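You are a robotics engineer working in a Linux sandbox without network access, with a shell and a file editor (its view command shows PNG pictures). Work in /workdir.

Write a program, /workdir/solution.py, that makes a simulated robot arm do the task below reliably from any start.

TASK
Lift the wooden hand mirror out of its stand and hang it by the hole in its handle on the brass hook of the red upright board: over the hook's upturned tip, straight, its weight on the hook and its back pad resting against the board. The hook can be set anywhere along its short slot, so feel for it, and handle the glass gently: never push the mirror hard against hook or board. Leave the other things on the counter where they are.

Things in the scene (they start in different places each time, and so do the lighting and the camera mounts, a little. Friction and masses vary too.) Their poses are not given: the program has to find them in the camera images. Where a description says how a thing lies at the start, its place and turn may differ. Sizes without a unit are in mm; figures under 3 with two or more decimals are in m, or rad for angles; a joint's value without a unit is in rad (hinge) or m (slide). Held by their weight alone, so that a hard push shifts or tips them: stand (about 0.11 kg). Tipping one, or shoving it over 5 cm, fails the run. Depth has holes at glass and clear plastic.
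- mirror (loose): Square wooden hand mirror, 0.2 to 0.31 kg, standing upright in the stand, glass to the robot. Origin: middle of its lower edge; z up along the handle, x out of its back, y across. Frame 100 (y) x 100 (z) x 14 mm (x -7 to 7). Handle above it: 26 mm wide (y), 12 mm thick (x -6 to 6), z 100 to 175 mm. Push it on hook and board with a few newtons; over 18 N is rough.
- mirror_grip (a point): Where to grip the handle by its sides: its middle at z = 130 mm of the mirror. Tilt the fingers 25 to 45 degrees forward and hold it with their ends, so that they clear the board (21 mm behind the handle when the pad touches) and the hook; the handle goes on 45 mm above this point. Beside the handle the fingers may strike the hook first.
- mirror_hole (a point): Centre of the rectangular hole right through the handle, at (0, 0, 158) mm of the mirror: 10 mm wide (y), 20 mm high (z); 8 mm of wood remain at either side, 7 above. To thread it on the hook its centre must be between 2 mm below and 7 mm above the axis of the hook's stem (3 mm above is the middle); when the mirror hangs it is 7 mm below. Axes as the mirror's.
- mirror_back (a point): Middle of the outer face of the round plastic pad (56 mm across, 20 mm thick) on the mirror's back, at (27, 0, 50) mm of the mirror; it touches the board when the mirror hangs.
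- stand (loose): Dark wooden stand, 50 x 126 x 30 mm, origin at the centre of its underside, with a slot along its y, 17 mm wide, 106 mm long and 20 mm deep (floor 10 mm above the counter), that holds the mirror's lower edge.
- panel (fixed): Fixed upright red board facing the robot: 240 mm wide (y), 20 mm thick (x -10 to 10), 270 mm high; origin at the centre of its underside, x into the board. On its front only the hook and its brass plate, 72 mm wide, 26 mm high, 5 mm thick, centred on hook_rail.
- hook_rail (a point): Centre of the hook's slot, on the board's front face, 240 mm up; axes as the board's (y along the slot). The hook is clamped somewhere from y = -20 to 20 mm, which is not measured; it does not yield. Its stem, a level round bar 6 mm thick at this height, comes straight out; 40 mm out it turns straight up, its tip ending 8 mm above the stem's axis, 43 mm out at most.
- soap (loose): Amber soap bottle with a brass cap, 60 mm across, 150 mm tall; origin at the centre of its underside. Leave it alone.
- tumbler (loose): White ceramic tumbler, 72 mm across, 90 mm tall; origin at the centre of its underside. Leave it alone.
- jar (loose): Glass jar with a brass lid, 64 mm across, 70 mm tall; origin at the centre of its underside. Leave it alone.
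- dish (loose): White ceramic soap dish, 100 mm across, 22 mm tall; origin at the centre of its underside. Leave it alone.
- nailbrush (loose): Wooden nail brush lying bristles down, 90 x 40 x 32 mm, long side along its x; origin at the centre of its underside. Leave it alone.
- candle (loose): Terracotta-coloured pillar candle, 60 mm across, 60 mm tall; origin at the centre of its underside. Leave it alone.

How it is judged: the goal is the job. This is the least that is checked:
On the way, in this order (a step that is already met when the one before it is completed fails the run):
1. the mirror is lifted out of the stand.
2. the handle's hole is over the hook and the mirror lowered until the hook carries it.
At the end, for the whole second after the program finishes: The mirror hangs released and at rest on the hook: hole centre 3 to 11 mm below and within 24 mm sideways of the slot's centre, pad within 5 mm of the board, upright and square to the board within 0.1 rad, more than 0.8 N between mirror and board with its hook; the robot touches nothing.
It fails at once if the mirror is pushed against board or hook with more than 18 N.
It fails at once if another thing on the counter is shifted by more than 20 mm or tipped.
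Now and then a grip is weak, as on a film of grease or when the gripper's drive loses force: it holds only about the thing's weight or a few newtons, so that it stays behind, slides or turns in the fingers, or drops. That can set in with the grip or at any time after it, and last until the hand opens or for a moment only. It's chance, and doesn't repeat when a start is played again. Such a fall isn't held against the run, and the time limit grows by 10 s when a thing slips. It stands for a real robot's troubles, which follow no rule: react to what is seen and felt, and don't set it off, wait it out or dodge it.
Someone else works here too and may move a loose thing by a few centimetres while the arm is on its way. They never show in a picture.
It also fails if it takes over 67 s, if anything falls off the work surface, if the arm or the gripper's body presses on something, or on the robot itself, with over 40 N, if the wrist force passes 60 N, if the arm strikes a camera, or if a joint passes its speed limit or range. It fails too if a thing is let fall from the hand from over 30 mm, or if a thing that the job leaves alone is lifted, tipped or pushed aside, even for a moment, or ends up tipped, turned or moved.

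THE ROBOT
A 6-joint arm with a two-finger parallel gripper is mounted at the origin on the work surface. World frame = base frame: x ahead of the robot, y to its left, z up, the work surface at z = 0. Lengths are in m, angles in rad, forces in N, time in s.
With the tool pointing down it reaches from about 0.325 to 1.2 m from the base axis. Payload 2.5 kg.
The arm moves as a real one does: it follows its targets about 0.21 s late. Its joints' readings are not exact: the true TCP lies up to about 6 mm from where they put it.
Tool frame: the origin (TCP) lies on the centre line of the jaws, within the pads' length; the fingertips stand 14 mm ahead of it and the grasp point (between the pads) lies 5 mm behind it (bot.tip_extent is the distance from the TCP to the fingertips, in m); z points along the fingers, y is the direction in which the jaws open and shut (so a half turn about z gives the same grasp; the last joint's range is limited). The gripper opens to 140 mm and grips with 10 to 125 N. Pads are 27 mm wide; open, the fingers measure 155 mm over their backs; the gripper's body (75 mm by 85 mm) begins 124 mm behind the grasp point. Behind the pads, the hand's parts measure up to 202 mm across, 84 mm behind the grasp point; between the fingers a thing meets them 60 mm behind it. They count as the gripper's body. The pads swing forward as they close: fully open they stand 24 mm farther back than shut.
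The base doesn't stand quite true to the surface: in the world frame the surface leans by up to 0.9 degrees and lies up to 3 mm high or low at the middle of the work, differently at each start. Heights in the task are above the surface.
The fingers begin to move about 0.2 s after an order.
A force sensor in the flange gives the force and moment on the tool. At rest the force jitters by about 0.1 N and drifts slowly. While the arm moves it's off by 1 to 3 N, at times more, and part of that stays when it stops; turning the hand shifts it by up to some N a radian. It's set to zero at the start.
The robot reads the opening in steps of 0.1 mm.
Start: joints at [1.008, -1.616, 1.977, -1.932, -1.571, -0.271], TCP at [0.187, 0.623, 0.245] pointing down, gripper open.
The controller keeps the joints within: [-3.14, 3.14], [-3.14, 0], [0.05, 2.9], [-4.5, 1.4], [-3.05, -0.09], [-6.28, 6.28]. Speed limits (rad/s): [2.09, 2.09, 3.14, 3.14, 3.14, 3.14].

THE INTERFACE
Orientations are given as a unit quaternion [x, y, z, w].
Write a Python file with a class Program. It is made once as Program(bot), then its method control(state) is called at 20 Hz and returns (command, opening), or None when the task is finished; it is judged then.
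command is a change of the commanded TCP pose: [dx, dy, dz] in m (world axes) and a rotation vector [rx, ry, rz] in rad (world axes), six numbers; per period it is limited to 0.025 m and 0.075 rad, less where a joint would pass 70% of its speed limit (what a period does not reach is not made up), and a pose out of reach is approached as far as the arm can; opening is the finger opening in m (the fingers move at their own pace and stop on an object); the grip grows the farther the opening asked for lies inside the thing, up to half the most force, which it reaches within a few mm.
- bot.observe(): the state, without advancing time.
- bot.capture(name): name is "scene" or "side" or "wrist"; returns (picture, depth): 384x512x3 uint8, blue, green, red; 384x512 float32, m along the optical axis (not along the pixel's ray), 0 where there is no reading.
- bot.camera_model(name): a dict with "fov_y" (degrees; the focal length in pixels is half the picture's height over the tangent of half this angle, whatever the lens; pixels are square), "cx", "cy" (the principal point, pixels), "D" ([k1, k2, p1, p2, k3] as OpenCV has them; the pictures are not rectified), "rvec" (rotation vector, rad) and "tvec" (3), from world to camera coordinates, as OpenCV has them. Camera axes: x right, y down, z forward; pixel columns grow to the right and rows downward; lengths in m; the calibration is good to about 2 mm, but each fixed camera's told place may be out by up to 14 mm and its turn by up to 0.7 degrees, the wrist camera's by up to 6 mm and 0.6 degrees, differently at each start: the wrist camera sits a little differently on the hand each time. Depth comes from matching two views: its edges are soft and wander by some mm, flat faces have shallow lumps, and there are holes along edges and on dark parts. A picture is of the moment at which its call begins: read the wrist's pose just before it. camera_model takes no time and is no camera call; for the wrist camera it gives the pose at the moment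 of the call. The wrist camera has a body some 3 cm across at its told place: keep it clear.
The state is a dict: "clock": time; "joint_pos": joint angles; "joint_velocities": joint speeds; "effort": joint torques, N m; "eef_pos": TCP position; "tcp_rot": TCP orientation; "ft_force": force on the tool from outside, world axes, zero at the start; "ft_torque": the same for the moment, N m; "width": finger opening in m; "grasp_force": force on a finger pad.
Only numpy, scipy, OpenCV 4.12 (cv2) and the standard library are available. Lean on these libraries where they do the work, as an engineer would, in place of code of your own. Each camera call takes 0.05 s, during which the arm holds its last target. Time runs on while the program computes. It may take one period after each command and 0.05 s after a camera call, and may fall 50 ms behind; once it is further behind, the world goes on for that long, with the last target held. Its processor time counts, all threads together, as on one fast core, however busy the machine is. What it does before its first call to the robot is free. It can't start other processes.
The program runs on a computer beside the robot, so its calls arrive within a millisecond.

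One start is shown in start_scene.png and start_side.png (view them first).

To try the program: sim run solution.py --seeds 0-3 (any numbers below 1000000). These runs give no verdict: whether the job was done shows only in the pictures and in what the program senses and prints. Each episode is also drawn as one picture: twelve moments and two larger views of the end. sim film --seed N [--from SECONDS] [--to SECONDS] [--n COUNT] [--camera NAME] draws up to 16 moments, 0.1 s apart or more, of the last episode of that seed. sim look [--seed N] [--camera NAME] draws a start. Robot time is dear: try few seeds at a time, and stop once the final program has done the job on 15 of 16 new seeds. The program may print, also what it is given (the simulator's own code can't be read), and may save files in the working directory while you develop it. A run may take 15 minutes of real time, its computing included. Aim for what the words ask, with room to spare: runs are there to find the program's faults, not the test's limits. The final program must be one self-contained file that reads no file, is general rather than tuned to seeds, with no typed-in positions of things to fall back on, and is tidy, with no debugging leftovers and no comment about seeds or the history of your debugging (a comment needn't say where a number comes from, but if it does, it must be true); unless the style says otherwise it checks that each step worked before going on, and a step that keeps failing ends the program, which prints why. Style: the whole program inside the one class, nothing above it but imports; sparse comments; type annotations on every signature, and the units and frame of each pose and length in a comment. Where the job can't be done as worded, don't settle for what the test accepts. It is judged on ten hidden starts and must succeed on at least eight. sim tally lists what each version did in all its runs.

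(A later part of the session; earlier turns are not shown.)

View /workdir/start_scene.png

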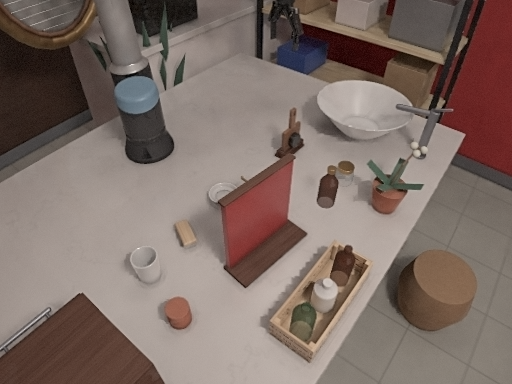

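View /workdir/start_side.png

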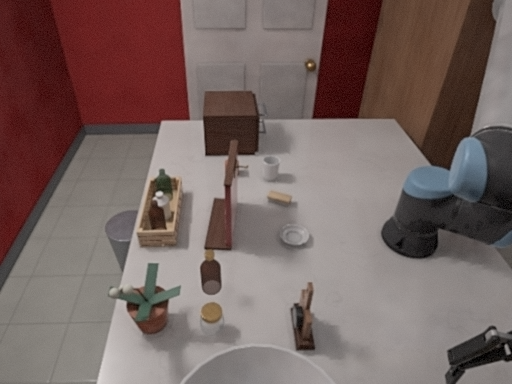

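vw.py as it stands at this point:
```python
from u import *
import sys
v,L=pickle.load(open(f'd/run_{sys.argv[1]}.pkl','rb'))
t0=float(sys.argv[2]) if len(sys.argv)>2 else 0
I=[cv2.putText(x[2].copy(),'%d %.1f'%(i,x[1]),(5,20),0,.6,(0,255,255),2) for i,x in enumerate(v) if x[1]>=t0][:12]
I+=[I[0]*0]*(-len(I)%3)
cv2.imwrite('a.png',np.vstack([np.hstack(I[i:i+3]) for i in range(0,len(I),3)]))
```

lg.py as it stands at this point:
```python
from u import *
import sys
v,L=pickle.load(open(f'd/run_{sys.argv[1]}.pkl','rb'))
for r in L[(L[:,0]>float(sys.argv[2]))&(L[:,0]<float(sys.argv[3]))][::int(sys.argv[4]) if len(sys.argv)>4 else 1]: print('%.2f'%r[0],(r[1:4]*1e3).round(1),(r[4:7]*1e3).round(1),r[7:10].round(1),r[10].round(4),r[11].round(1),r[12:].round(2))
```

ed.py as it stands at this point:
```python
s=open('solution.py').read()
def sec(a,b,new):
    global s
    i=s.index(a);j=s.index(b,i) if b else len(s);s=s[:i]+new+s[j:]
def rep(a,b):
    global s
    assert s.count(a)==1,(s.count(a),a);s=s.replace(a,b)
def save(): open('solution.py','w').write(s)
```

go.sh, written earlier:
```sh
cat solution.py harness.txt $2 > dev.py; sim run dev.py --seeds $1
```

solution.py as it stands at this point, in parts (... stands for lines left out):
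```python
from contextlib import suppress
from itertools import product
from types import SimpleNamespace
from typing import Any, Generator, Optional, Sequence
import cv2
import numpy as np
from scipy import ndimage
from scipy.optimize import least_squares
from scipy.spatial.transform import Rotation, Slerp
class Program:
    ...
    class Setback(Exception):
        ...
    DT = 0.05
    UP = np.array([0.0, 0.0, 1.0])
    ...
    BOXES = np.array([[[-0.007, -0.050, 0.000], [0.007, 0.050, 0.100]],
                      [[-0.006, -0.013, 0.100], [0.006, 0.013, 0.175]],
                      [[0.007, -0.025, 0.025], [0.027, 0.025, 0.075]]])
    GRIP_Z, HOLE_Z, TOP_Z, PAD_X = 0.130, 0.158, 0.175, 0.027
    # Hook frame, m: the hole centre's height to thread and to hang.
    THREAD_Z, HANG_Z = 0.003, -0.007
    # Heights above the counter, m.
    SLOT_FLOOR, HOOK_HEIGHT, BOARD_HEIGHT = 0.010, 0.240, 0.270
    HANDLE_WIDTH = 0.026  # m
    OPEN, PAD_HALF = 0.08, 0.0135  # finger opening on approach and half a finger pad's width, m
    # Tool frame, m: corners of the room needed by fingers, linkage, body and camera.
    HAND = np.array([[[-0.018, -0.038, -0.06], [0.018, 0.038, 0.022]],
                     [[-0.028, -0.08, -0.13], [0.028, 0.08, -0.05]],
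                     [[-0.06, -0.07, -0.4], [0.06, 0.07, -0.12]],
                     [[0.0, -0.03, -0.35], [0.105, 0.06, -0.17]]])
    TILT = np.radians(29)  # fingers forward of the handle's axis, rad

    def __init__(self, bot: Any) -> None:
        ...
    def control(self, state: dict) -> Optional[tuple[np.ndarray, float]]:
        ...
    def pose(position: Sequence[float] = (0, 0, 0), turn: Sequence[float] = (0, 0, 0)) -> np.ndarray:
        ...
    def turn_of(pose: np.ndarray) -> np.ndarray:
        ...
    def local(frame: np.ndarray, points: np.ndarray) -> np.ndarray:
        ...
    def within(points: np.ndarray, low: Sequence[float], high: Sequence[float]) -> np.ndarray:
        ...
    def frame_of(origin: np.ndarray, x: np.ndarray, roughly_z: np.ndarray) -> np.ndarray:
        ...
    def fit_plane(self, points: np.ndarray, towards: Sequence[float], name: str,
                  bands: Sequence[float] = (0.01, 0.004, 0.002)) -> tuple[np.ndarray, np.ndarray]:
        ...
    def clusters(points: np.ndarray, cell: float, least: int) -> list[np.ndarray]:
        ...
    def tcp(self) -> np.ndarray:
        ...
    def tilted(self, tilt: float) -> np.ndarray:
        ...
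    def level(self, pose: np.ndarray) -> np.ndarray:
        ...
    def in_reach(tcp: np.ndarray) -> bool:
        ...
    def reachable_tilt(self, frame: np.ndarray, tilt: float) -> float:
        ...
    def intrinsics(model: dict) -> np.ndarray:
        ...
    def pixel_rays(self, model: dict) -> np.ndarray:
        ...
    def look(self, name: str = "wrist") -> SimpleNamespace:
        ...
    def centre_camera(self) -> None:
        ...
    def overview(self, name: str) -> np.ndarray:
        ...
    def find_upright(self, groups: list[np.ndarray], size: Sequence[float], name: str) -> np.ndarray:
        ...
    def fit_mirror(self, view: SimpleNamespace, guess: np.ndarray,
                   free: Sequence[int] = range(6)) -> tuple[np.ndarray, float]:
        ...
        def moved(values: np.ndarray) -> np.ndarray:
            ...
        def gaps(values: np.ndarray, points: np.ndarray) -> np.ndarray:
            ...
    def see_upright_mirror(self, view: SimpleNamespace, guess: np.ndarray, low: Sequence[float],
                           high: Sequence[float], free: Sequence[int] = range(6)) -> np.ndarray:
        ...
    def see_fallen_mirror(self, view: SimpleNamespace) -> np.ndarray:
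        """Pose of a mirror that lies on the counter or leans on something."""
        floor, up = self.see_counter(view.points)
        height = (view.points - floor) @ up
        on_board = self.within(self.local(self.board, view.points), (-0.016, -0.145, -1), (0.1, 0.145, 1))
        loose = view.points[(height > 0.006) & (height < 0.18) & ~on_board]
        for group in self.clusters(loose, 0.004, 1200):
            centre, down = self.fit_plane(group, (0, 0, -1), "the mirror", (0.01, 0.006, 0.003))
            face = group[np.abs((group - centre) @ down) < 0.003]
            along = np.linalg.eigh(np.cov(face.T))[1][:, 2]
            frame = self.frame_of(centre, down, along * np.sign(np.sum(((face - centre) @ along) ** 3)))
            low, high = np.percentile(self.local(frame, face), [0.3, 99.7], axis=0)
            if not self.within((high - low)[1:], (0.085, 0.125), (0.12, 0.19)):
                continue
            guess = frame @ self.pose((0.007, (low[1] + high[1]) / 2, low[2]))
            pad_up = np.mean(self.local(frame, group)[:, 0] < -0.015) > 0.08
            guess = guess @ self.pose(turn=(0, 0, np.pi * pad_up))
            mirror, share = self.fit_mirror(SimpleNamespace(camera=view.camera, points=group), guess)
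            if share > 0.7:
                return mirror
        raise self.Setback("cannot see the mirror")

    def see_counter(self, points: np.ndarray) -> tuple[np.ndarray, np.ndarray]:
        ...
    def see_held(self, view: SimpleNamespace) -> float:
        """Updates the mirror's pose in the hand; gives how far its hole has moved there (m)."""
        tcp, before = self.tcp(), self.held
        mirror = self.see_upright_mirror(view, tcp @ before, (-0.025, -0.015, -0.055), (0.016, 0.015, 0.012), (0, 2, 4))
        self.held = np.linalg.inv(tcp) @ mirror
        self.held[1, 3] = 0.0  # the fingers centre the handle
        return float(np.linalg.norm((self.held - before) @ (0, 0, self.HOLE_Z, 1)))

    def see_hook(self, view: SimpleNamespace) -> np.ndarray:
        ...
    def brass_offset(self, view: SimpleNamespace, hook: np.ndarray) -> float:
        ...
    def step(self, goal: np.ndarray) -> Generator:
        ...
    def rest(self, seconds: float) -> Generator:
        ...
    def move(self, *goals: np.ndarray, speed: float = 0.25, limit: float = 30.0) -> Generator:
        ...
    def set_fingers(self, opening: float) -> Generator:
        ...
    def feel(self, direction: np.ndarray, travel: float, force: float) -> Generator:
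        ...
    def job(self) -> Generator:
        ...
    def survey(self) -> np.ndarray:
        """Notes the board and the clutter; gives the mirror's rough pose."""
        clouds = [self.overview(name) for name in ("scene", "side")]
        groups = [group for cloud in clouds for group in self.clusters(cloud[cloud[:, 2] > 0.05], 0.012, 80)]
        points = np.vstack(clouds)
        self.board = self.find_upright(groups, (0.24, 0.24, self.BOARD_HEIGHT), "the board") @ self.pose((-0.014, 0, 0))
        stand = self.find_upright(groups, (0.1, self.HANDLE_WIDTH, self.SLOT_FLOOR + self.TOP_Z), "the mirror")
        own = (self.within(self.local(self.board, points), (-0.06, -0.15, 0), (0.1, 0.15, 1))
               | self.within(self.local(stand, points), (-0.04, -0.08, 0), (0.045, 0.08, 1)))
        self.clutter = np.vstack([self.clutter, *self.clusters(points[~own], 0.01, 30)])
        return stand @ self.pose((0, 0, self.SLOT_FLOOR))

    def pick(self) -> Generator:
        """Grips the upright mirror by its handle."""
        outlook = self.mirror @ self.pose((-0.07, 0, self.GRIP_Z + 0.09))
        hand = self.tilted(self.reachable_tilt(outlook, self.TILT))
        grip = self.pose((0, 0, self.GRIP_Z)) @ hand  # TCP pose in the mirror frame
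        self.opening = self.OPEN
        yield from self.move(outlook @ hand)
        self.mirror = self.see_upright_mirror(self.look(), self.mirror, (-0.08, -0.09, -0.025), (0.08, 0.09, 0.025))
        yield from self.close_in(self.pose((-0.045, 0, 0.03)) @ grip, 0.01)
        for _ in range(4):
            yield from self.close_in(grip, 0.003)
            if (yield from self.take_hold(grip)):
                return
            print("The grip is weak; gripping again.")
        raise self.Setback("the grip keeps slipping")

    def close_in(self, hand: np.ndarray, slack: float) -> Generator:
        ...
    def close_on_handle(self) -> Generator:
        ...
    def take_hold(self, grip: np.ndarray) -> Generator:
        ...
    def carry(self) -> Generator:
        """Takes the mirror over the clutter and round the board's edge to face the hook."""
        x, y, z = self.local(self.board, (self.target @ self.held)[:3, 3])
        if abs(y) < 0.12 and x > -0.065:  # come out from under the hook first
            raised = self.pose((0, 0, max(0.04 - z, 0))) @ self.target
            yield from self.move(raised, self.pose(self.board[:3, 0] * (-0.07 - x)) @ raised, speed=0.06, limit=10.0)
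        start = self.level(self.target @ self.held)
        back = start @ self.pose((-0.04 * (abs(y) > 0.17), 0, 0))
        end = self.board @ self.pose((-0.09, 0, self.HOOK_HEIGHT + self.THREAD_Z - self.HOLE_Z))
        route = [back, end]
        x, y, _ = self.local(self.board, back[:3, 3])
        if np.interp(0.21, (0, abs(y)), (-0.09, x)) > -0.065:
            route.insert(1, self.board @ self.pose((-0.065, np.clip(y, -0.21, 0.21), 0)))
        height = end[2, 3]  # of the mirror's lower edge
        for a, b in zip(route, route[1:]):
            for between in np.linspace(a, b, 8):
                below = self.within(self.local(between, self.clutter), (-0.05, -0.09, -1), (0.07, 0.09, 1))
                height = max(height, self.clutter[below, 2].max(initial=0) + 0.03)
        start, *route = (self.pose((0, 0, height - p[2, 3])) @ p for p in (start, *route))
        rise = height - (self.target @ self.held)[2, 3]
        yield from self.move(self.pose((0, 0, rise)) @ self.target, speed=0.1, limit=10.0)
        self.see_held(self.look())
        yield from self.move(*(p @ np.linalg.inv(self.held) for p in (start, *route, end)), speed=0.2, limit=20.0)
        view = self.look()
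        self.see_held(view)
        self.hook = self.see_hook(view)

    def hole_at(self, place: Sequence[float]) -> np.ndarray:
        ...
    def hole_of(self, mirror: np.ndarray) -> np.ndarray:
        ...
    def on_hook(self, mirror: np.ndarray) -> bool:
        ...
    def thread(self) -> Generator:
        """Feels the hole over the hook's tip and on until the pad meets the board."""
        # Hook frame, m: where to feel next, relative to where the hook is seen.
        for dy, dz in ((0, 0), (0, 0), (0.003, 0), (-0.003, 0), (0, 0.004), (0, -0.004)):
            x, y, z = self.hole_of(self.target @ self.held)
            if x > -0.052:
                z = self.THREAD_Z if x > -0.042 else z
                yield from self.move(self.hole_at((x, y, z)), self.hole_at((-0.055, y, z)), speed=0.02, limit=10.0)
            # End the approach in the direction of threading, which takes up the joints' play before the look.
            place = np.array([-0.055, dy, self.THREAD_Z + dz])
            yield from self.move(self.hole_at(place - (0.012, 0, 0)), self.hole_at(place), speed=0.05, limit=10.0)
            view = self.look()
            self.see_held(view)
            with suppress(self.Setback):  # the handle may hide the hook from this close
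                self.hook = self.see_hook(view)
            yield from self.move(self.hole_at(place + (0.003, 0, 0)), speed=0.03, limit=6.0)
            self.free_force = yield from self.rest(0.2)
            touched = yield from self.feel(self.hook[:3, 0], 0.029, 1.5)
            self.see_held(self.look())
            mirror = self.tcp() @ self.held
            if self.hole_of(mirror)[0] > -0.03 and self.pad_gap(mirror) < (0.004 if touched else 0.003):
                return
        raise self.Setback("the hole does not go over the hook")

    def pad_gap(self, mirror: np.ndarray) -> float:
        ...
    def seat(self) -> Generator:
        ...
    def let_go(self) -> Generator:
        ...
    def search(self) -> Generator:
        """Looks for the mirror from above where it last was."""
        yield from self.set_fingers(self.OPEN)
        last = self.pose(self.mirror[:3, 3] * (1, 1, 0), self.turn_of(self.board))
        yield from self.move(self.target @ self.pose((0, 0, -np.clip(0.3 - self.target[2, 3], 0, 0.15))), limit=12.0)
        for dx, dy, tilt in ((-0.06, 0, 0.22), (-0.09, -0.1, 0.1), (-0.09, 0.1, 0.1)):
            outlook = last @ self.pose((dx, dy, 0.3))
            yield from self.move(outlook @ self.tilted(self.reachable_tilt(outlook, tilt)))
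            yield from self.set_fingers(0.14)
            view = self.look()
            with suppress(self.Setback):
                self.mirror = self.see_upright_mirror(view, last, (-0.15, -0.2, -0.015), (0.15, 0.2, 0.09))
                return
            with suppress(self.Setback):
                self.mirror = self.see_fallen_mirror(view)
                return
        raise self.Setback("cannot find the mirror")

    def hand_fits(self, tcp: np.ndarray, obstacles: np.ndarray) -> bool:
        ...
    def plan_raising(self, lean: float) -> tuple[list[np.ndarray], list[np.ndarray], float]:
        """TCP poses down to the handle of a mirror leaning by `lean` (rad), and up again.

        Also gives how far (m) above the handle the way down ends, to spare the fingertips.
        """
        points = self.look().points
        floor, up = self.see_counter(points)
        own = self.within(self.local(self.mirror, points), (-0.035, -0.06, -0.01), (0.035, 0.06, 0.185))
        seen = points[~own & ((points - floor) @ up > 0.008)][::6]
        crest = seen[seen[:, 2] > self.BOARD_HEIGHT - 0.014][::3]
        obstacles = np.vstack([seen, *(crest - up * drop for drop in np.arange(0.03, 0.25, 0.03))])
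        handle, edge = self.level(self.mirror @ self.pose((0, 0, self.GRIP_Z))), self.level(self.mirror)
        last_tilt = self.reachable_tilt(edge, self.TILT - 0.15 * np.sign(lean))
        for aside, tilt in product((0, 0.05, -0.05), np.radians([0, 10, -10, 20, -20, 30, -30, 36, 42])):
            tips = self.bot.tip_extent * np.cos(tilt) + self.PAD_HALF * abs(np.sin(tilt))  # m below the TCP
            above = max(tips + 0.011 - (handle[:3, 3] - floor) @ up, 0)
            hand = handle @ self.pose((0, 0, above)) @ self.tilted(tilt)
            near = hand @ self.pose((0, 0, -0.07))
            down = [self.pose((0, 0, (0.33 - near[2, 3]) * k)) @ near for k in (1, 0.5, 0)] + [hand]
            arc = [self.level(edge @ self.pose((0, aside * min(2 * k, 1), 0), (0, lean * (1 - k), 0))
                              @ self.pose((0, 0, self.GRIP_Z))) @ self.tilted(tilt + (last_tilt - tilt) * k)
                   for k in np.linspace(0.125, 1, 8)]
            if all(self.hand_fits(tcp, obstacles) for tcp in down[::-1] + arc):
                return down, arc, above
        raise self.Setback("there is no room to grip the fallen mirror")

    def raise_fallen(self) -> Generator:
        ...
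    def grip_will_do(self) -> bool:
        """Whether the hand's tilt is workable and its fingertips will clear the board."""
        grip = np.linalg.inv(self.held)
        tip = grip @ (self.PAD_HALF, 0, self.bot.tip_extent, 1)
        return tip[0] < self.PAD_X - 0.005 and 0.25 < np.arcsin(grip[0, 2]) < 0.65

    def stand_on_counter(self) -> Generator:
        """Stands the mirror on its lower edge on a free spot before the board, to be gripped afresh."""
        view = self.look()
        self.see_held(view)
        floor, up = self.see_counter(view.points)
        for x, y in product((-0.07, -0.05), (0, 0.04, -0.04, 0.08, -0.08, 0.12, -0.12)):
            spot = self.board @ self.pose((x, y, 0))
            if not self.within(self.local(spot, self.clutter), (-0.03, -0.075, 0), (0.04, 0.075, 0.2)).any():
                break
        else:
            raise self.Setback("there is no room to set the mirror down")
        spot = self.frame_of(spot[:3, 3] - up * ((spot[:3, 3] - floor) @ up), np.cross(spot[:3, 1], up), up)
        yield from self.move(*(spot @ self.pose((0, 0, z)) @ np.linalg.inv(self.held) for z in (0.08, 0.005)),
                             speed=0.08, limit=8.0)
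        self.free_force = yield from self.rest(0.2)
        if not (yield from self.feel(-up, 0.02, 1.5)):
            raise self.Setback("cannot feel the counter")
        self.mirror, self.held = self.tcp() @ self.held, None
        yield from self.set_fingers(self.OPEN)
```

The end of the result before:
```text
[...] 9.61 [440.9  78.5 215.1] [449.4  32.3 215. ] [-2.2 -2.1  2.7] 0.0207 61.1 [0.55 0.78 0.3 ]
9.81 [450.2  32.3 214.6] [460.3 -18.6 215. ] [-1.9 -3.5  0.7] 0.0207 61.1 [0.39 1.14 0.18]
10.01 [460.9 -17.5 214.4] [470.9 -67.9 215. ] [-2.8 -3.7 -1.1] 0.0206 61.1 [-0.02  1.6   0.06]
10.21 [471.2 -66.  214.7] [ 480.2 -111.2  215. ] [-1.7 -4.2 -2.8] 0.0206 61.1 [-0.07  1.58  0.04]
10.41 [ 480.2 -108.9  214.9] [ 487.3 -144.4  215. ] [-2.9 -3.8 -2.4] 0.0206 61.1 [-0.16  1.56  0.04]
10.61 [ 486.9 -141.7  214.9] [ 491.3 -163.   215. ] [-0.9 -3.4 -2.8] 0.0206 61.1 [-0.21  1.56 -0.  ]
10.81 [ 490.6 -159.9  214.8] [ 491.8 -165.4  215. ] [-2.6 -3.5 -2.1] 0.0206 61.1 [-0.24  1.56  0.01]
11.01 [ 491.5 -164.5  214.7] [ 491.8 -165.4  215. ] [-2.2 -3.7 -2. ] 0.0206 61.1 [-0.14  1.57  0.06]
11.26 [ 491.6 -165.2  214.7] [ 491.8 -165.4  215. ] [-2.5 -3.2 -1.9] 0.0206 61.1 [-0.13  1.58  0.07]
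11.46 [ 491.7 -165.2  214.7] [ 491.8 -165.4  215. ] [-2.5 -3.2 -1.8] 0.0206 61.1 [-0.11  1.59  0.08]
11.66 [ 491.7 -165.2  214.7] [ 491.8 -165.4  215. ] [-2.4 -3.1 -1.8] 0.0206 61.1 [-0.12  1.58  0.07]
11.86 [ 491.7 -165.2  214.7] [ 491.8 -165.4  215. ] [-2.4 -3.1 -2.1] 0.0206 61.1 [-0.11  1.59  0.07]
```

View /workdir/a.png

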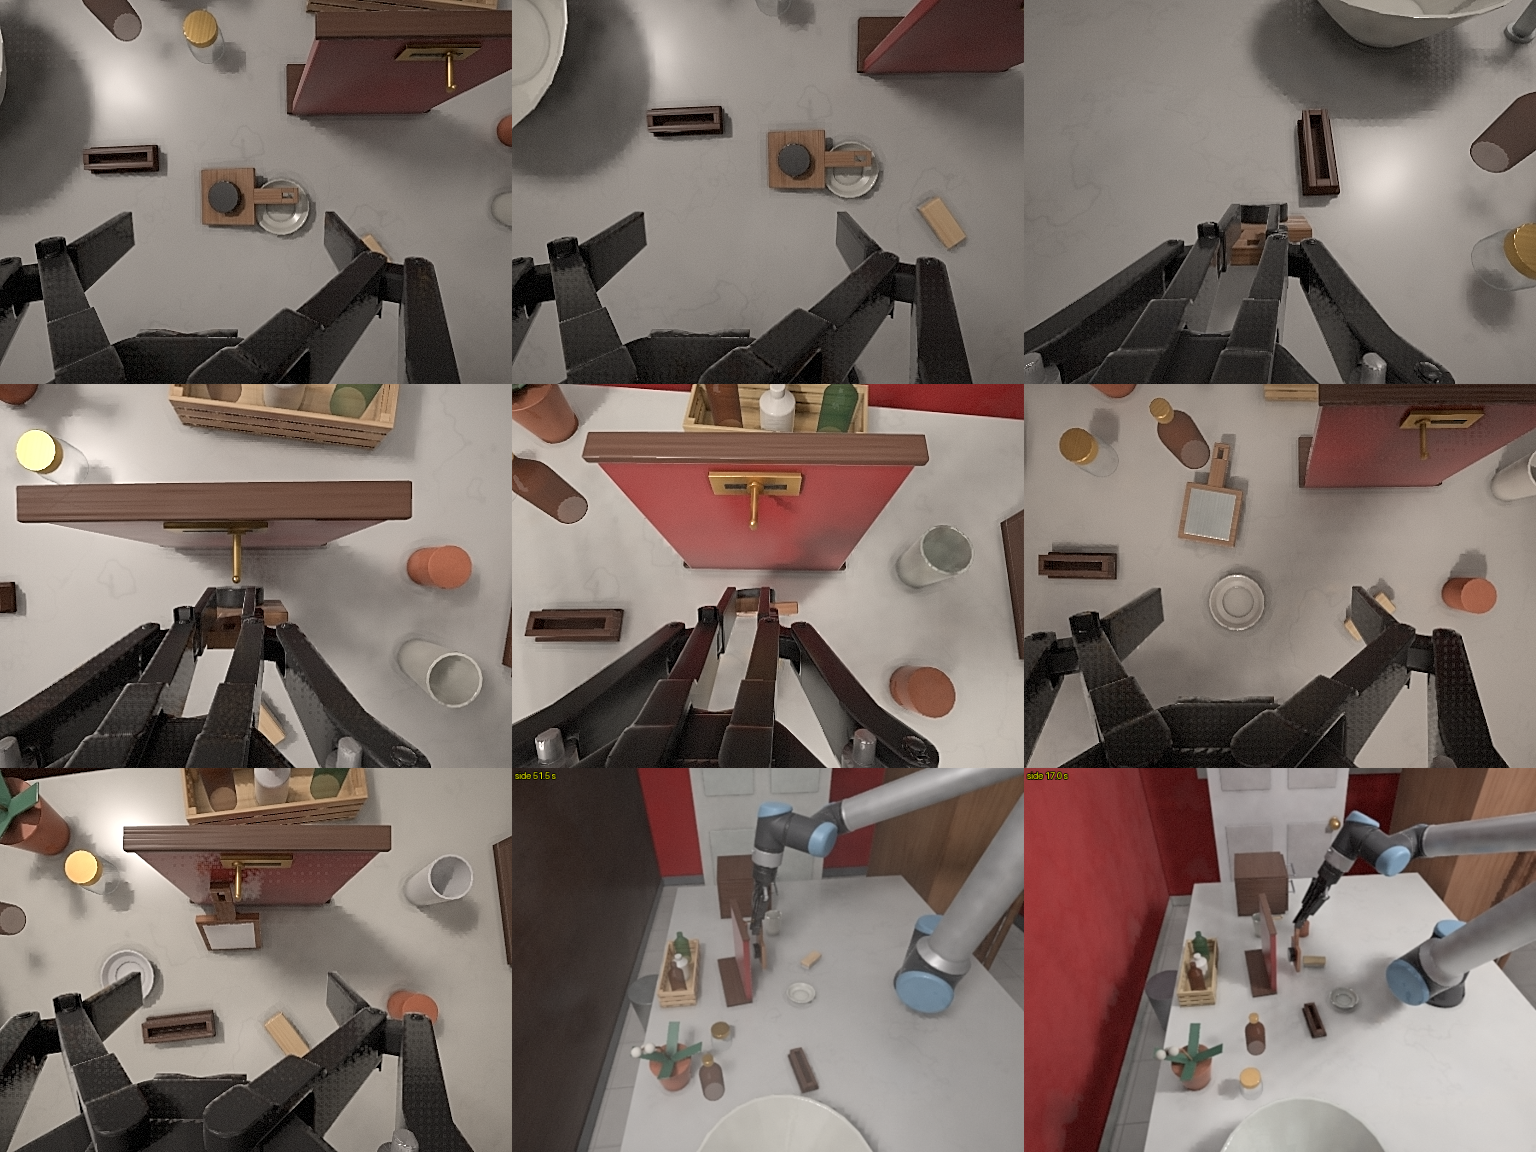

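```bash
cd /workdir; python3 vw.py 4181167 0; sed -n '/seed 47: /,/Setback/p' o.txt; python3 lg.py 4181167 6 11.5 4
```

View /workdir/a.png

```text
seed 47: ran (26.53 s, 0.28 s of it while the program computed)
  peaks (forces smoothed over 0.04 s; joint_speed as a share of its limit): {'wrist_N': 3.8, 'joint_speed': 0.58}
  printed:
    tag 4181167
    3.10 fit [0.4498 0.0596 0.0011] [-0.0235  0.0229 -0.0007] 0.87
    4.50 fit [0.4502 0.0616 0.0016] [-0.0191  0.017  -0.0151] 0.88
    5.65 fit [0.4496 0.0623 0.0024] [-0.0137  0.0176 -0.015 ] 0.86
    6.40 held [0.0007 0.     0.1292] pitch -0.039 moved 0.0010 share 0.88
    6.50 GF 60.6309431232512 0.024752
    7.50 held [0.0006 0.     0.1292] pitch -0.038 moved 0.0001 share 0.88
    8.85 held [0.0007 0.     0.1292] pitch -0.036 moved 0.0000 share 0.90
    10.50 held [0.0006 0.     0.1292] pitch -0.035 moved 0.0001 share 0.90
    10.50 hook [0.0134 0.0194 0.2321] [-0.0202  0.0072 -0.0085] band 0.0005
    11.20 GF 0.7453724532388151 0.026208
    Setback: the mirror slipped out of the fingers.
6.05 [452.4  64.  131.6] [452.4  64.  131.6] [-2.2  2.5 -1.4] 0.08 0.0 [ 0.17  1.16 -0.  ]
6.25 [452.4  64.  131.6] [452.4  64.  131.6] [-2.2  2.6 -1.3] 0.0327 0.0 [0.17 1.16 0.01]
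6.50 [452.7  64.  131.9] [452.4  64.  131.8] [-2.4  2.6  1.5] 0.0248 60.6 [0.4  0.84 0.01]
6.70 [452.3  64.1 132.1] [452.4  64.  135.5] [-2.3  2.5 -4.3] 0.0248 60.8 [0.19 1.6  0.  ]
6.90 [452.2  64.1 135.3] [452.4  64.  139.8] [-2.4  2.5 -4.2] 0.0248 60.8 [ 0.19  1.58 -0.  ]
7.10 [452.2  64.1 138.9] [452.4  64.  140.6] [-2.3  2.8 -4.2] 0.0248 60.8 [0.18 1.55 0.  ]
7.30 [452.2  64.1 140.1] [452.4  64.  140.6] [-2.2  2.6 -3.8] 0.0248 60.8 [0.19 1.56 0.01]
7.50 [452.2  64.1 140.2] [452.4  64.  140.6] [-2.5  2.8 -4.1] 0.0248 60.8 [0.19 1.56 0.  ]
7.75 [452.1  64.1 141. ] [452.4  64.  149. ] [-2.   2.8 -4.6] 0.0248 60.8 [0.19 1.59 0.01]
7.95 [452.2  64.1 150.2] [452.4  64.  168.7] [-3.1  2.4 -5.1] 0.0248 60.8 [0.2 1.6 0. ]
8.15 [452.4  64.  168.9] [452.4  64.  191.5] [-2.1  3.6 -5.6] 0.0248 60.8 [0.2  1.58 0.01]
8.35 [452.5  64.  190.5] [452.4  64.  209.2] [-1.8  3.  -3.2] 0.0248 60.8 [ 0.19  1.55 -0.  ]
8.55 [452.5  64.  207. ] [452.4  64.  214.1] [-1.9  2.6 -3.8] 0.0248 60.8 [0.2  1.5  0.02]
8.75 [452.3  64.1 212.8] [452.4  64.  214.1] [-2.1  2.2 -4.3] 0.0248 60.8 [ 0.18  1.55 -0.  ]
9.00 [452.2  64.  213.7] [451.4  62.9 214.2] [-2.4  2.6 -4.7] 0.0248 60.8 [0.2  1.56 0.  ]
9.20 [451.9  61.2 213.7] [461.9  44.5 214.2] [-2.8  3.9 -4.6] 0.0248 60.8 [0.3  1.74 0.08]
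9.40 [463.8  42.4 213.9] [485.7  10.3 214.2] [-2.6  4.5 -5.2] 0.0248 60.8 [0.26 1.72 0.06]
9.60 [486.5   9.9 214.1] [513.1 -29.1 214.2] [-3.2  4.1 -5.4] 0.0248 60.9 [0.24 1.68 0.02]
9.80 [512.9 -28.  214.3] [538.4 -65.4 214.2] [-2.8  3.3 -4.3] 0.0248 60.9 [0.21 1.62 0.  ]
10.00 [537.2 -63.2 214.3] [555.8 -90.5 214.2] [-3.5  1.5 -5.1] 0.0248 60.9 [ 0.18  1.56 -0.03]
10.20 [553.6 -87.3 214. ] [560.3 -96.9 214.2] [-1.6  1.9 -5. ] 0.0248 60.8 [ 0.14  1.51 -0.05]
10.40 [559.1 -95.3 213.8] [560.3 -96.9 214.2] [-2.5  3.  -4.3] 0.0248 60.8 [ 0.25  1.59 -0.01]
10.65 [560.  -96.7 213.8] [561.1 -96.6 214. ] [-2.7  3.  -4. ] 0.0248 60.8 [0.28 1.63 0.  ]
10.85 [561.6 -96.2 213.5] [566.9 -94.3 212.9] [-3.   3.3 -3.9] 0.0248 60.8 [0.28 1.64 0.  ]
11.05 [567.2 -93.9 212.4] [576.3 -90.4 211. ] [-2.5  3.2 -4.4] 0.0248 60.8 [ 0.28  1.65 -0.02]
11.25 [576.5 -90.3 210.8] [587.4 -85.9 208.8] [-2.5  2.3 -2.4] 0.0262 0.2 [ 0.23  1.27 -0.03]
11.45 [587.3 -86.1 208.9] [597.9 -81.7 206.8] [-2.8  3.3 -2. ] 0.0262 0.0 [0.28 1.16 0.  ]
```

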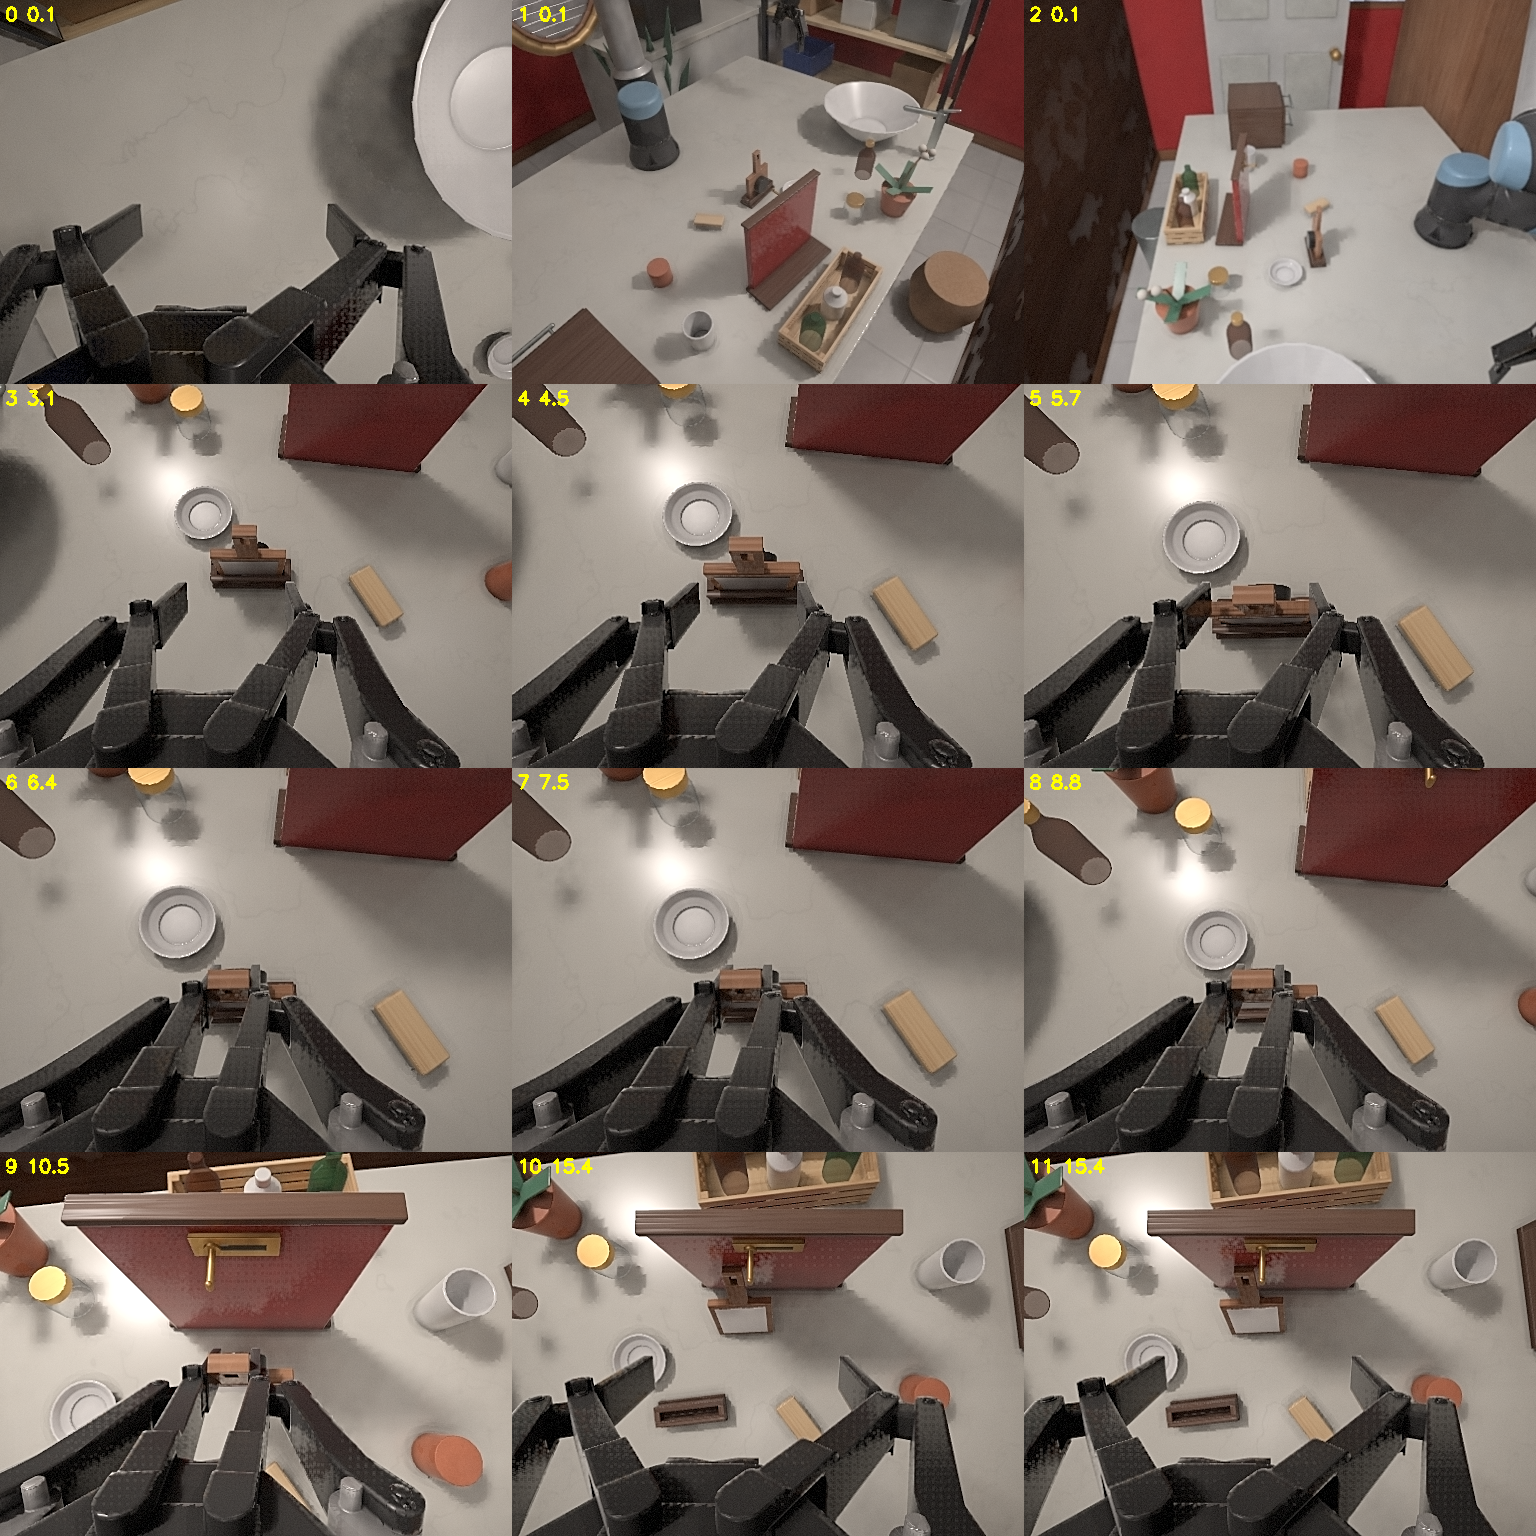

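```bash
cd /workdir; python3 - <<'E'
from ed import *
rep('(-0.025, -0.015, -0.055), (0.016, 0.015, 0.012), (0, 2, 4))','(-0.025, -0.015, -0.07), (0.016, 0.015, 0.012), (0, 2, 4))')
rep('''            frame = self.frame_of(centre, down, along * np.sign(np.sum(((face - centre) @ along) ** 3)))
''','''            to_handle = along[2] if abs(along[2]) > 0.5 else np.sum(((face - centre) @ along) ** 3)
            frame = self.frame_of(centre, down, along * np.sign(to_handle))
''')
rep('(0.085, 0.125), (0.12, 0.19)','(0.085, 0.1), (0.12, 0.19)')
rep('''        on_board = self.within(self.local(self.board, view.points), (-0.016, -0.145, -1), (0.1, 0.145, 1))
        loose = view.points[(height > 0.006) & (height < 0.18) & ~on_board]
        for group in self.clusters(loose, 0.004, 1200):''','''        for group in self.clusters(view.points[(height > 0.006) & (height < 0.18)], 0.004, 1000):''')
rep('''            view = self.look()
            with suppress(self.Setback):
                self.mirror = self.see_upright''','''            view = self.look()
            on_board = self.within(self.local(self.board, view.points), (-0.016, -0.145, -1), (0.1, 0.145, 1))
            view.points = view.points[~on_board]
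            with suppress(self.Setback):
                self.mirror = self.see_upright''')
rep('(0.15, 0.2, 0.09))','(0.15, 0.2, highest))')
rep('''        for dx, dy, tilt in''','''        highest = 0.09 if self.on_hook(self.mirror) else 0.03  # of its lower edge, m
        for dx, dy, tilt in''')
rep('(-0.04, -0.08, 0), (0.045, 0.08, 1)','(-0.04, -0.08, 0.033), (0.045, 0.08, 1)')
rep('.max(initial=0) + 0.03)','.max(initial=0) + 0.065)  # leaves room to slide')
rep('''        hand = self.tilted(self.reachable_tilt(outlook, self.TILT))
''','''        facing_hook = self.board @ self.pose((-0.09, 0, 0))
        hand = self.tilted(min(self.reachable_tilt(frame, self.TILT) for frame in (outlook, facing_hook)))
''')
rep('[[[-0.018, -0.038, -0.06], [0.018, 0.038, 0.022]],','[[[-0.016, -0.038, -0.06], [0.016, 0.038, 0.016]],')
rep('''            hand = handle @ self.pose((0, 0, above)) @ self.tilted(tilt)
''','''            hand = handle @ self.pose((0, 0, above)) @ self.tilted(tilt) @ self.pose((0, 0, 0 if above else -0.008))
''')
rep('''        crest = seen[seen[:, 2] > self.BOARD_HEIGHT - 0.014][::3]
        obstacles = np.vstack([seen, *(crest - up * drop for drop in np.arange(0.03, 0.25, 0.03))])
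''','''        tops = seen[(seen[:, 2] > 0.05) & (np.abs(seen[:, 2] - 0.225) > 0.03)][::3]  # solid below, unlike the hook
        obstacles = np.vstack([seen, *(tops * (1, 1, k) for k in np.arange(0.125, 1, 0.125))])
''')
rep('''"""Whether the hand's tilt is workable and its fingertips will clear the board."""''','''"""Whether the grip is deep enough, its tilt workable and the fingertips will clear the board."""''')
rep('return tip[0] < self.PAD_X - 0.005 and 0.25 <','return tip[0] < self.PAD_X - 0.005 and grip[2, 3] < self.HOLE_Z + 0.007 and 0.2 <')
rep('product((-0.07, -0.05), (0, 0.04, -0.04, 0.08, -0.08, 0.12, -0.12))','(*product([-0.09], (0, 0.04, -0.04)), *product((-0.08, -0.06), (0.09, -0.09, 0.13, -0.13)))')
save()
E
cat > inj_creep.txt <<'E'
    def carry(s):
        if not hasattr(s,'td'): s.td=s.state['clock']+3+(int(s.tag)%97)/97*11;s.o=.0259;print('weak from',s.td)
        yield from super().carry()
    def inject(s,r,st):
        t=getattr(s,'td',999)
        if t<st['clock']:
            if r[1]>.03 or s.held is None or s.o<.02: s.td=999;return r
            s.o+=6e-6*(st['grasp_force']-.6*s.weight)-(st['grasp_force']==0)*2e-4*(st['clock']>t+.5)
            return r[0],s.o
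        return r
E
f(){ grep -v -e drawn -e print -e 'hook \[' | awk '!($2=="fit"||$2=="held")||($1>11)'; }
sh go.sh 45-47 inj_drop.txt | f;  sh go.sh 50-54 inj_creep.txt | f
```

```text
seed 45: ran (43.75 s, 0.3 s of it while the program computed)
  peaks (forces smoothed over 0.04 s; joint_speed as a share of its limit): {'wrist_N': 22.96, 'joint_speed': 0.6}
    tag 4201761
    6.47 GF 61.10161773252912 0.023968
    6.52 GF 28.5166896879673 0.025088
    6.57 GF 18.51400136947632 0.025424
    The grip is weak; gripping again.
    10.17 GF 60.86541405495154 0.023856
    11.17 held [-0.0008  0.      0.1299] pitch 0.014 moved 0.0000 share 0.87
    12.67 held [-0.0006  0.      0.1301] pitch 0.010 moved 0.0004 share 0.88
    12.82 GF 0.0 0.026096
    Setback: the mirror slipped out of the fingers.
    17.07 fit [0.4633 0.0994 0.0194] [-0.2132  0.0375 -0.1209] 0.79
    22.92 fit [0.4877 0.0969 0.01  ] [-0.0099 -0.1667 -0.1185] 0.73
    22.92 fit [0.4912 0.0965 0.0106] [-0.0113 -0.1896 -0.1184] 0.64
    22.92 fit [0.4878 0.0969 0.0098] [-0.0095 -0.16   -0.1185] 0.76
    22.92 fit [0.4412 0.1018 0.0085] [ 0.0072  0.1212 -0.1186] 0.78
    22.92 fit [0.4178 0.1046 0.0132] [ 0.0157  0.2636 -0.118 ] 0.76
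    22.92 fit [0.3958 0.1078 0.0207] [ 0.0238  0.4007 -0.1171] 0.74
    22.92 fit [0.3754 0.1103 0.031 ] [ 0.0319  0.536  -0.1159] 0.75
    22.92 fit [0.3732 0.1113 0.0324] [ 0.0328  0.5514 -0.1157] 0.8
    23.20 GF 22.536211964325048 0.0252
    23.50 GF 63.901883737276535 0.023744
    24.65 held [-0.0014  0.      0.1524] pitch -0.280 moved 0.0031 share 0.69
    27.10 held [-0.0016  0.      0.1526] pitch -0.292 moved 0.0002 share 0.69
    28.55 held [-0.0015  0.      0.1526] pitch -0.288 moved 0.0001 share 0.69
    36.90 feel True [-0.0251  0.0002  0.0026] [-1.7982 -0.2838 -0.1541] w 3.10
    36.90 held [-0.0019  0.      0.1526] pitch -0.276 moved 0.0005 share 0.69
    39.95 feel True [-0.0245  0.     -0.0069] [-1.4716 -0.5838  2.197 ] w 3.10
    40.10 held [-0.0017  0.      0.1526] pitch -0.283 moved 0.0003 share 0.68
    42.40 fit [ 0.5562 -0.1654  0.0731] [-0.0119  0.0375  0.1053] 0.76
    42.40 FINAL [-0.0251  0.0007 -0.0073] [-0.0013  0.0317  0.0157] gap 0.0015
    The mirror hangs on the hook.
seed 46: ran (55.2 s, 0.05 s of it while the program computed)
  peaks (forces smoothed over 0.04 s; joint_speed as a share of its limit): {'wrist_N': 5.91, 'joint_speed': 0.41}
    tag 4270289
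    5.95 GF 60.83340262164711 0.024528
    10.00 GF 1.304683992639184 0.026208
    Setback: the mirror slipped out of the fingers.
    14.20 fit [ 0.4925  0.1131 -0.0046] [-0.0097  0.0214  0.0869] 0.74
    15.40 fit [ 0.4933  0.111  -0.0029] [-0.0197 -0.0021  0.0653] 0.89
    16.65 fit [ 0.4924  0.1124 -0.0026] [-0.0139  0.0115  0.0791] 0.91
    17.80 fit [ 0.4923  0.1111 -0.0025] [-0.0167 -0.0002  0.0865] 0.88
    18.55 held [0.0016 0.     0.1299] pitch -0.011 moved 0.0019 share 0.90
    18.65 GF 61.02837964662285 0.02464
    19.65 held [0.0014 0.     0.1299] pitch -0.008 moved 0.0003 share 0.91
    21.10 held [0.0013 0.     0.13  ] pitch -0.009 moved 0.0001 share 0.92
    23.55 held [0.0015 0.     0.13  ] pitch -0.008 moved 0.0002 share 0.91
    24.90 held [0.0014 0.     0.13  ] pitch -0.009 moved 0.0001 share 0.92
    32.90 feel True [-0.0264  0.0001  0.0026] [-1.309  -0.0937 -0.2659] w 2.35
    32.90 held [0.0016 0.     0.13  ] pitch -0.010 moved 0.0002 share 0.77
    36.05 feel True [-0.0266  0.0001 -0.0074] [-1.6001 -0.3908  1.1942] w 2.35
    36.20 held [0.0019 0.     0.1301] pitch -0.008 moved 0.0003 share 0.76
    Setback: the hook does not carry the mirror.
    40.30 held [0.0016 0.     0.13  ] pitch -0.007 moved 0.0004 share 0.92
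    48.25 feel True [-0.0264  0.0001  0.0025] [-1.3675 -0.5435 -0.2766] w 2.35
    48.25 held [0.0016 0.     0.1298] pitch -0.007 moved 0.0002 share 0.82
    51.40 feel True [-0.0265  0.0001 -0.0072] [-2.1415 -0.633   1.3173] w 2.35
    51.55 held [0.0018 0.     0.13  ] pitch -0.012 moved 0.0004 share 0.76
    53.85 fit [ 0.6147 -0.1808  0.0752] [-0.0165  0.0058  0.0297] 0.83
    53.85 FINAL [-0.0264  0.0016 -0.0076] [-0.0023  0.013  -0.0153] gap 0.0008
    The mirror hangs on the hook.
seed 47: ran (39.71 s, 0.16 s of it while the program computed)
  peaks (forces smoothed over 0.04 s; joint_speed as a share of its limit): {'wrist_N': 6.27, 'joint_speed': 0.56}
    tag 4181167
    6.61 GF 60.71639069763478 0.024752
    11.31 GF 1.4081849064677954 0.026208
    Setback: the mirror slipped out of the fingers.
    15.51 fit [ 0.5737 -0.045  -0.01  ] [-0.0252  0.0284 -0.0855] 0.69
    16.56 fit [ 0.5752 -0.044  -0.0084] [-0.0127  0.0176 -0.0913] 0.88
    17.81 fit [ 0.5757 -0.0433 -0.008 ] [-0.0228  0.0149 -0.0988] 0.9
    18.96 fit [ 0.5752 -0.042  -0.007 ] [-0.0149  0.0169 -0.0858] 0.88
    19.71 held [0.0005 0.     0.1289] pitch 0.006 moved 0.0012 share 0.90
    19.81 GF 60.71535739440151 0.02464
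    20.81 held [0.0004 0.     0.129 ] pitch -0.000 moved 0.0002 share 0.91
    22.31 held [0.0005 0.     0.129 ] pitch 0.002 moved 0.0000 share 0.91
    23.26 held [0.0005 0.     0.1291] pitch 0.006 moved 0.0002 share 0.90
    24.91 held [0.0004 0.     0.129 ] pitch 0.004 moved 0.0001 share 0.91
    32.76 feel True [-0.0269  0.0001  0.0024] [-1.3633  0.1917 -0.1413] w 3.10
    32.76 held [0.0005 0.     0.1291] pitch 0.004 moved 0.0001 share 0.81
    35.86 feel True [-0.0269  0.0001 -0.0072] [-1.5416 -0.0969  2.2191] w 3.10
    36.01 held [0.0005 0.     0.1289] pitch 0.000 moved 0.0002 share 0.78
    38.31 fit [ 0.6343 -0.0889  0.0673] [-0.0126  0.0235 -0.12  ] 0.85
    38.31 FINAL [-0.0263 -0.0004 -0.0078] [0.0063 0.0143 0.0045] gap 0.0009
    The mirror hangs on the hook.
3 run
seed 50: ran (25.81 s, 0.06 s of it while the program computed)
  peaks (forces smoothed over 0.04 s; joint_speed as a share of its limit): {'wrist_N': 3.13, 'joint_speed': 0.48}
    tag 4260298
    6.16 GF 60.94715350940987 0.024191999999999998
    weak from 16.735619587628868
    11.36 held [-0.0003  0.      0.1299] pitch 0.009 moved 0.0002 share 0.91
    12.86 held [-0.0001  0.      0.1299] pitch 0.003 moved 0.0004 share 0.91
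    17.01 GF 0.08531286759534851 0.026208
    21.46 feel False [-0.023 -0.     0.003] [-0.9064 -0.54    2.659 ] w 2.69
    21.46 held [0.003  0.     0.1399] pitch 0.016 moved 0.0104 share 0.79
    22.01 feel True [-0.0259 -0.     -0.007 ] [-0.3535 -0.7869  2.0956] w 2.69
    22.16 held [0.0028 0.     0.14  ] pitch 0.017 moved 0.0002 share 0.76
    24.46 fit [ 0.5435 -0.1467  0.0702] [0.0093 0.0365 0.145 ] 0.84
    24.46 FINAL [-0.0254  0.0012 -0.0077] [-0.0008  0.0252  0.0064] gap 0.0012
    The mirror hangs on the hook.
seed 51: ran (39.22 s, 0.22 s of it while the program computed)
  peaks (forces smoothed over 0.04 s; joint_speed as a share of its limit): {'wrist_N': 26.96, 'joint_speed': 0.42}
    tag 4338879
    6.26 GF 61.45395150349941 0.02464
    6.31 GF 33.57684217393398 0.0252
    6.36 GF 10.96869869157672 0.025759999999999998
    6.61 GF 60.90270476169849 0.02464
    The grip is weak; gripping again.
    11.06 held [0.0004 0.     0.1302] pitch 0.002 moved 0.0002 share 0.90
    weak from 21.883042268041237
    13.51 held [0.0004 0.     0.1301] pitch 0.005 moved 0.0001 share 0.90
    17.61 held [0.0003 0.     0.1302] pitch -0.001 moved 0.0000 share 0.91
    19.36 held [0.0003 0.     0.1302] pitch 0.000 moved 0.0000 share 0.91
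    22.16 GF 0.03295481339591788 0.026208
    Setback: the mirror slipped out of the fingers.
    28.26 fit [ 0.5376 -0.2876  0.0048] [ 0.1743 -1.5769  0.1792] 0.84
    Setback: there is no room to grip the fallen mirror.
    31.46 fit [ 0.5371 -0.2887  0.0047] [ 0.1459 -1.5774  0.1634] 0.83
    Setback: there is no room to grip the fallen mirror.
    34.56 fit [ 0.5389 -0.2884  0.005 ] [ 0.157  -1.5797  0.1687] 0.81
    Setback: there is no room to grip the fallen mirror.
    37.66 fit [ 0.5363 -0.29    0.0046] [ 0.1388 -1.5758  0.1521] 0.83
    Setback: there is no room to grip the fallen mirror.
    Giving up: too many setbacks.
seed 52: ran (27.12 s, 0.07 s of it while the program computed)
  peaks (forces smoothed over 0.04 s; joint_speed as a share of its limit): {'wrist_N': 3.02, 'joint_speed': 0.37}
    tag 4035060
    6.27 GF 60.8485937681894 0.02408
    weak from 16.390411340206185
    11.72 held [-0.0002  0.      0.1295] pitch -0.005 moved 0.0001 share 0.88
    13.12 held [-0.0002  0.      0.1295] pitch -0.000 moved 0.0002 share 0.88
    16.67 GF 0.24612309643998742 0.026208
    21.67 feel False [-0.0232  0.0001  0.0027] [-0.5352 -0.1592 -0.629 ] w 2.36
    21.67 held [0.0032 0.     0.1361] pitch -0.004 moved 0.0075 share 0.79
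    23.32 feel True [-0.0266 -0.     -0.0076] [0.1786 0.087  1.6821] w 2.36
    23.47 held [0.0033 0.     0.1358] pitch -0.004 moved 0.0003 share 0.78
    25.77 fit [ 0.6128 -0.1659  0.0642] [-0.004   0.0257 -0.1439] 0.82
    25.77 FINAL [-0.0262  0.0018 -0.0079] [-0.0049  0.0151  0.0053] gap 0.0008
    The mirror hangs on the hook.
seed 53: ran (25.61 s, 0.06 s of it while the program computed)
  peaks (forces smoothed over 0.04 s; joint_speed as a share of its limit): {'wrist_N': 3.62, 'joint_speed': 0.4}
    tag 4483793
    5.66 GF 60.77690738457022 0.024528
    weak from 17.029434020618556
    11.16 held [0.0007 0.     0.1301] pitch -0.005 moved 0.0003 share 0.90
    12.76 held [0.0006 0.     0.1301] pitch -0.002 moved 0.0002 share 0.90
    17.31 GF 1.4846429647877812 0.026208
    21.31 feel False [-0.023 -0.     0.003] [-1.3095  0.1302  3.4012] w 3.10
    21.31 held [0.0013 0.     0.1403] pitch 0.041 moved 0.0102 share 0.66
    21.81 feel True [-0.0231 -0.     -0.0072] [-0.4695 -0.0751  2.9459] w 3.10
    21.96 held [0.0012 0.     0.1404] pitch 0.041 moved 0.0001 share 0.63
    24.26 fit [ 0.5997 -0.0953  0.0729] [-0.0131  0.064   0.1294] 0.8
    24.26 FINAL [-0.0223  0.0012 -0.0074] [-0.0056  0.0553  0.0036] gap 0.0013
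    The mirror hangs on the hook.
seed 54: ran (45.3 s, 0.05 s of it while the program computed)
  peaks (forces smoothed over 0.04 s; joint_speed as a share of its limit): {'wrist_N': 21.54, 'joint_speed': 0.38}
    tag 4534292
    6.45 GF 61.11443173409498 0.024416
    weak from 13.511855670103092
    11.30 held [0.0004 0.     0.1299] pitch 0.008 moved 0.0001 share 0.92
    12.95 held [0.0002 0.     0.1299] pitch 0.009 moved 0.0002 share 0.90
    13.80 GF 1.3302961410954595 0.026208
    Setback: the mirror slipped out of the fingers.
    19.90 fit [ 0.5359 -0.1177 -0.0079] [ 0.0009  0.0092 -0.0018] 0.72
    20.95 fit [ 0.5366 -0.1168 -0.0074] [0.0014 0.0057 0.0228] 0.88
    22.20 fit [ 0.5355 -0.1171 -0.007 ] [0.0016 0.0084 0.0052] 0.89
    23.35 fit [ 0.535  -0.1162 -0.0067] [ 0.0089  0.0112 -0.0039] 0.9
    24.10 held [0.0002 0.     0.1298] pitch 0.005 moved 0.0002 share 0.89
    24.20 GF 60.87885240906871 0.024416
    25.20 held [0.0003 0.     0.1297] pitch 0.004 moved 0.0002 share 0.91
    27.90 held [0.0002 0.     0.1298] pitch 0.006 moved 0.0002 share 0.91
    28.75 held [0.0002 0.     0.1298] pitch 0.005 moved 0.0001 share 0.90
    30.40 held [0.0001 0.     0.1298] pitch 0.008 moved 0.0001 share 0.91
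    38.30 feel True [-0.0266  0.0002  0.0024] [-1.4475 -0.3584  0.0827] w 3.10
    38.30 held [0.0007 0.     0.1297] pitch 0.007 moved 0.0006 share 0.76
    41.50 feel True [-0.0272  0.0001 -0.0075] [-2.4445 -0.355   2.5721] w 3.10
    41.65 held [0.0005 0.     0.1298] pitch -0.001 moved 0.0001 share 0.75
    43.95 fit [ 0.5625 -0.1669  0.0675] [0.0055 0.0076 0.0218] 0.84
    43.95 FINAL [-0.027   0.0009 -0.0076] [ 0.0002  0.0066 -0.0003] gap 0.0007
    The mirror hangs on the hook.
5 run
```

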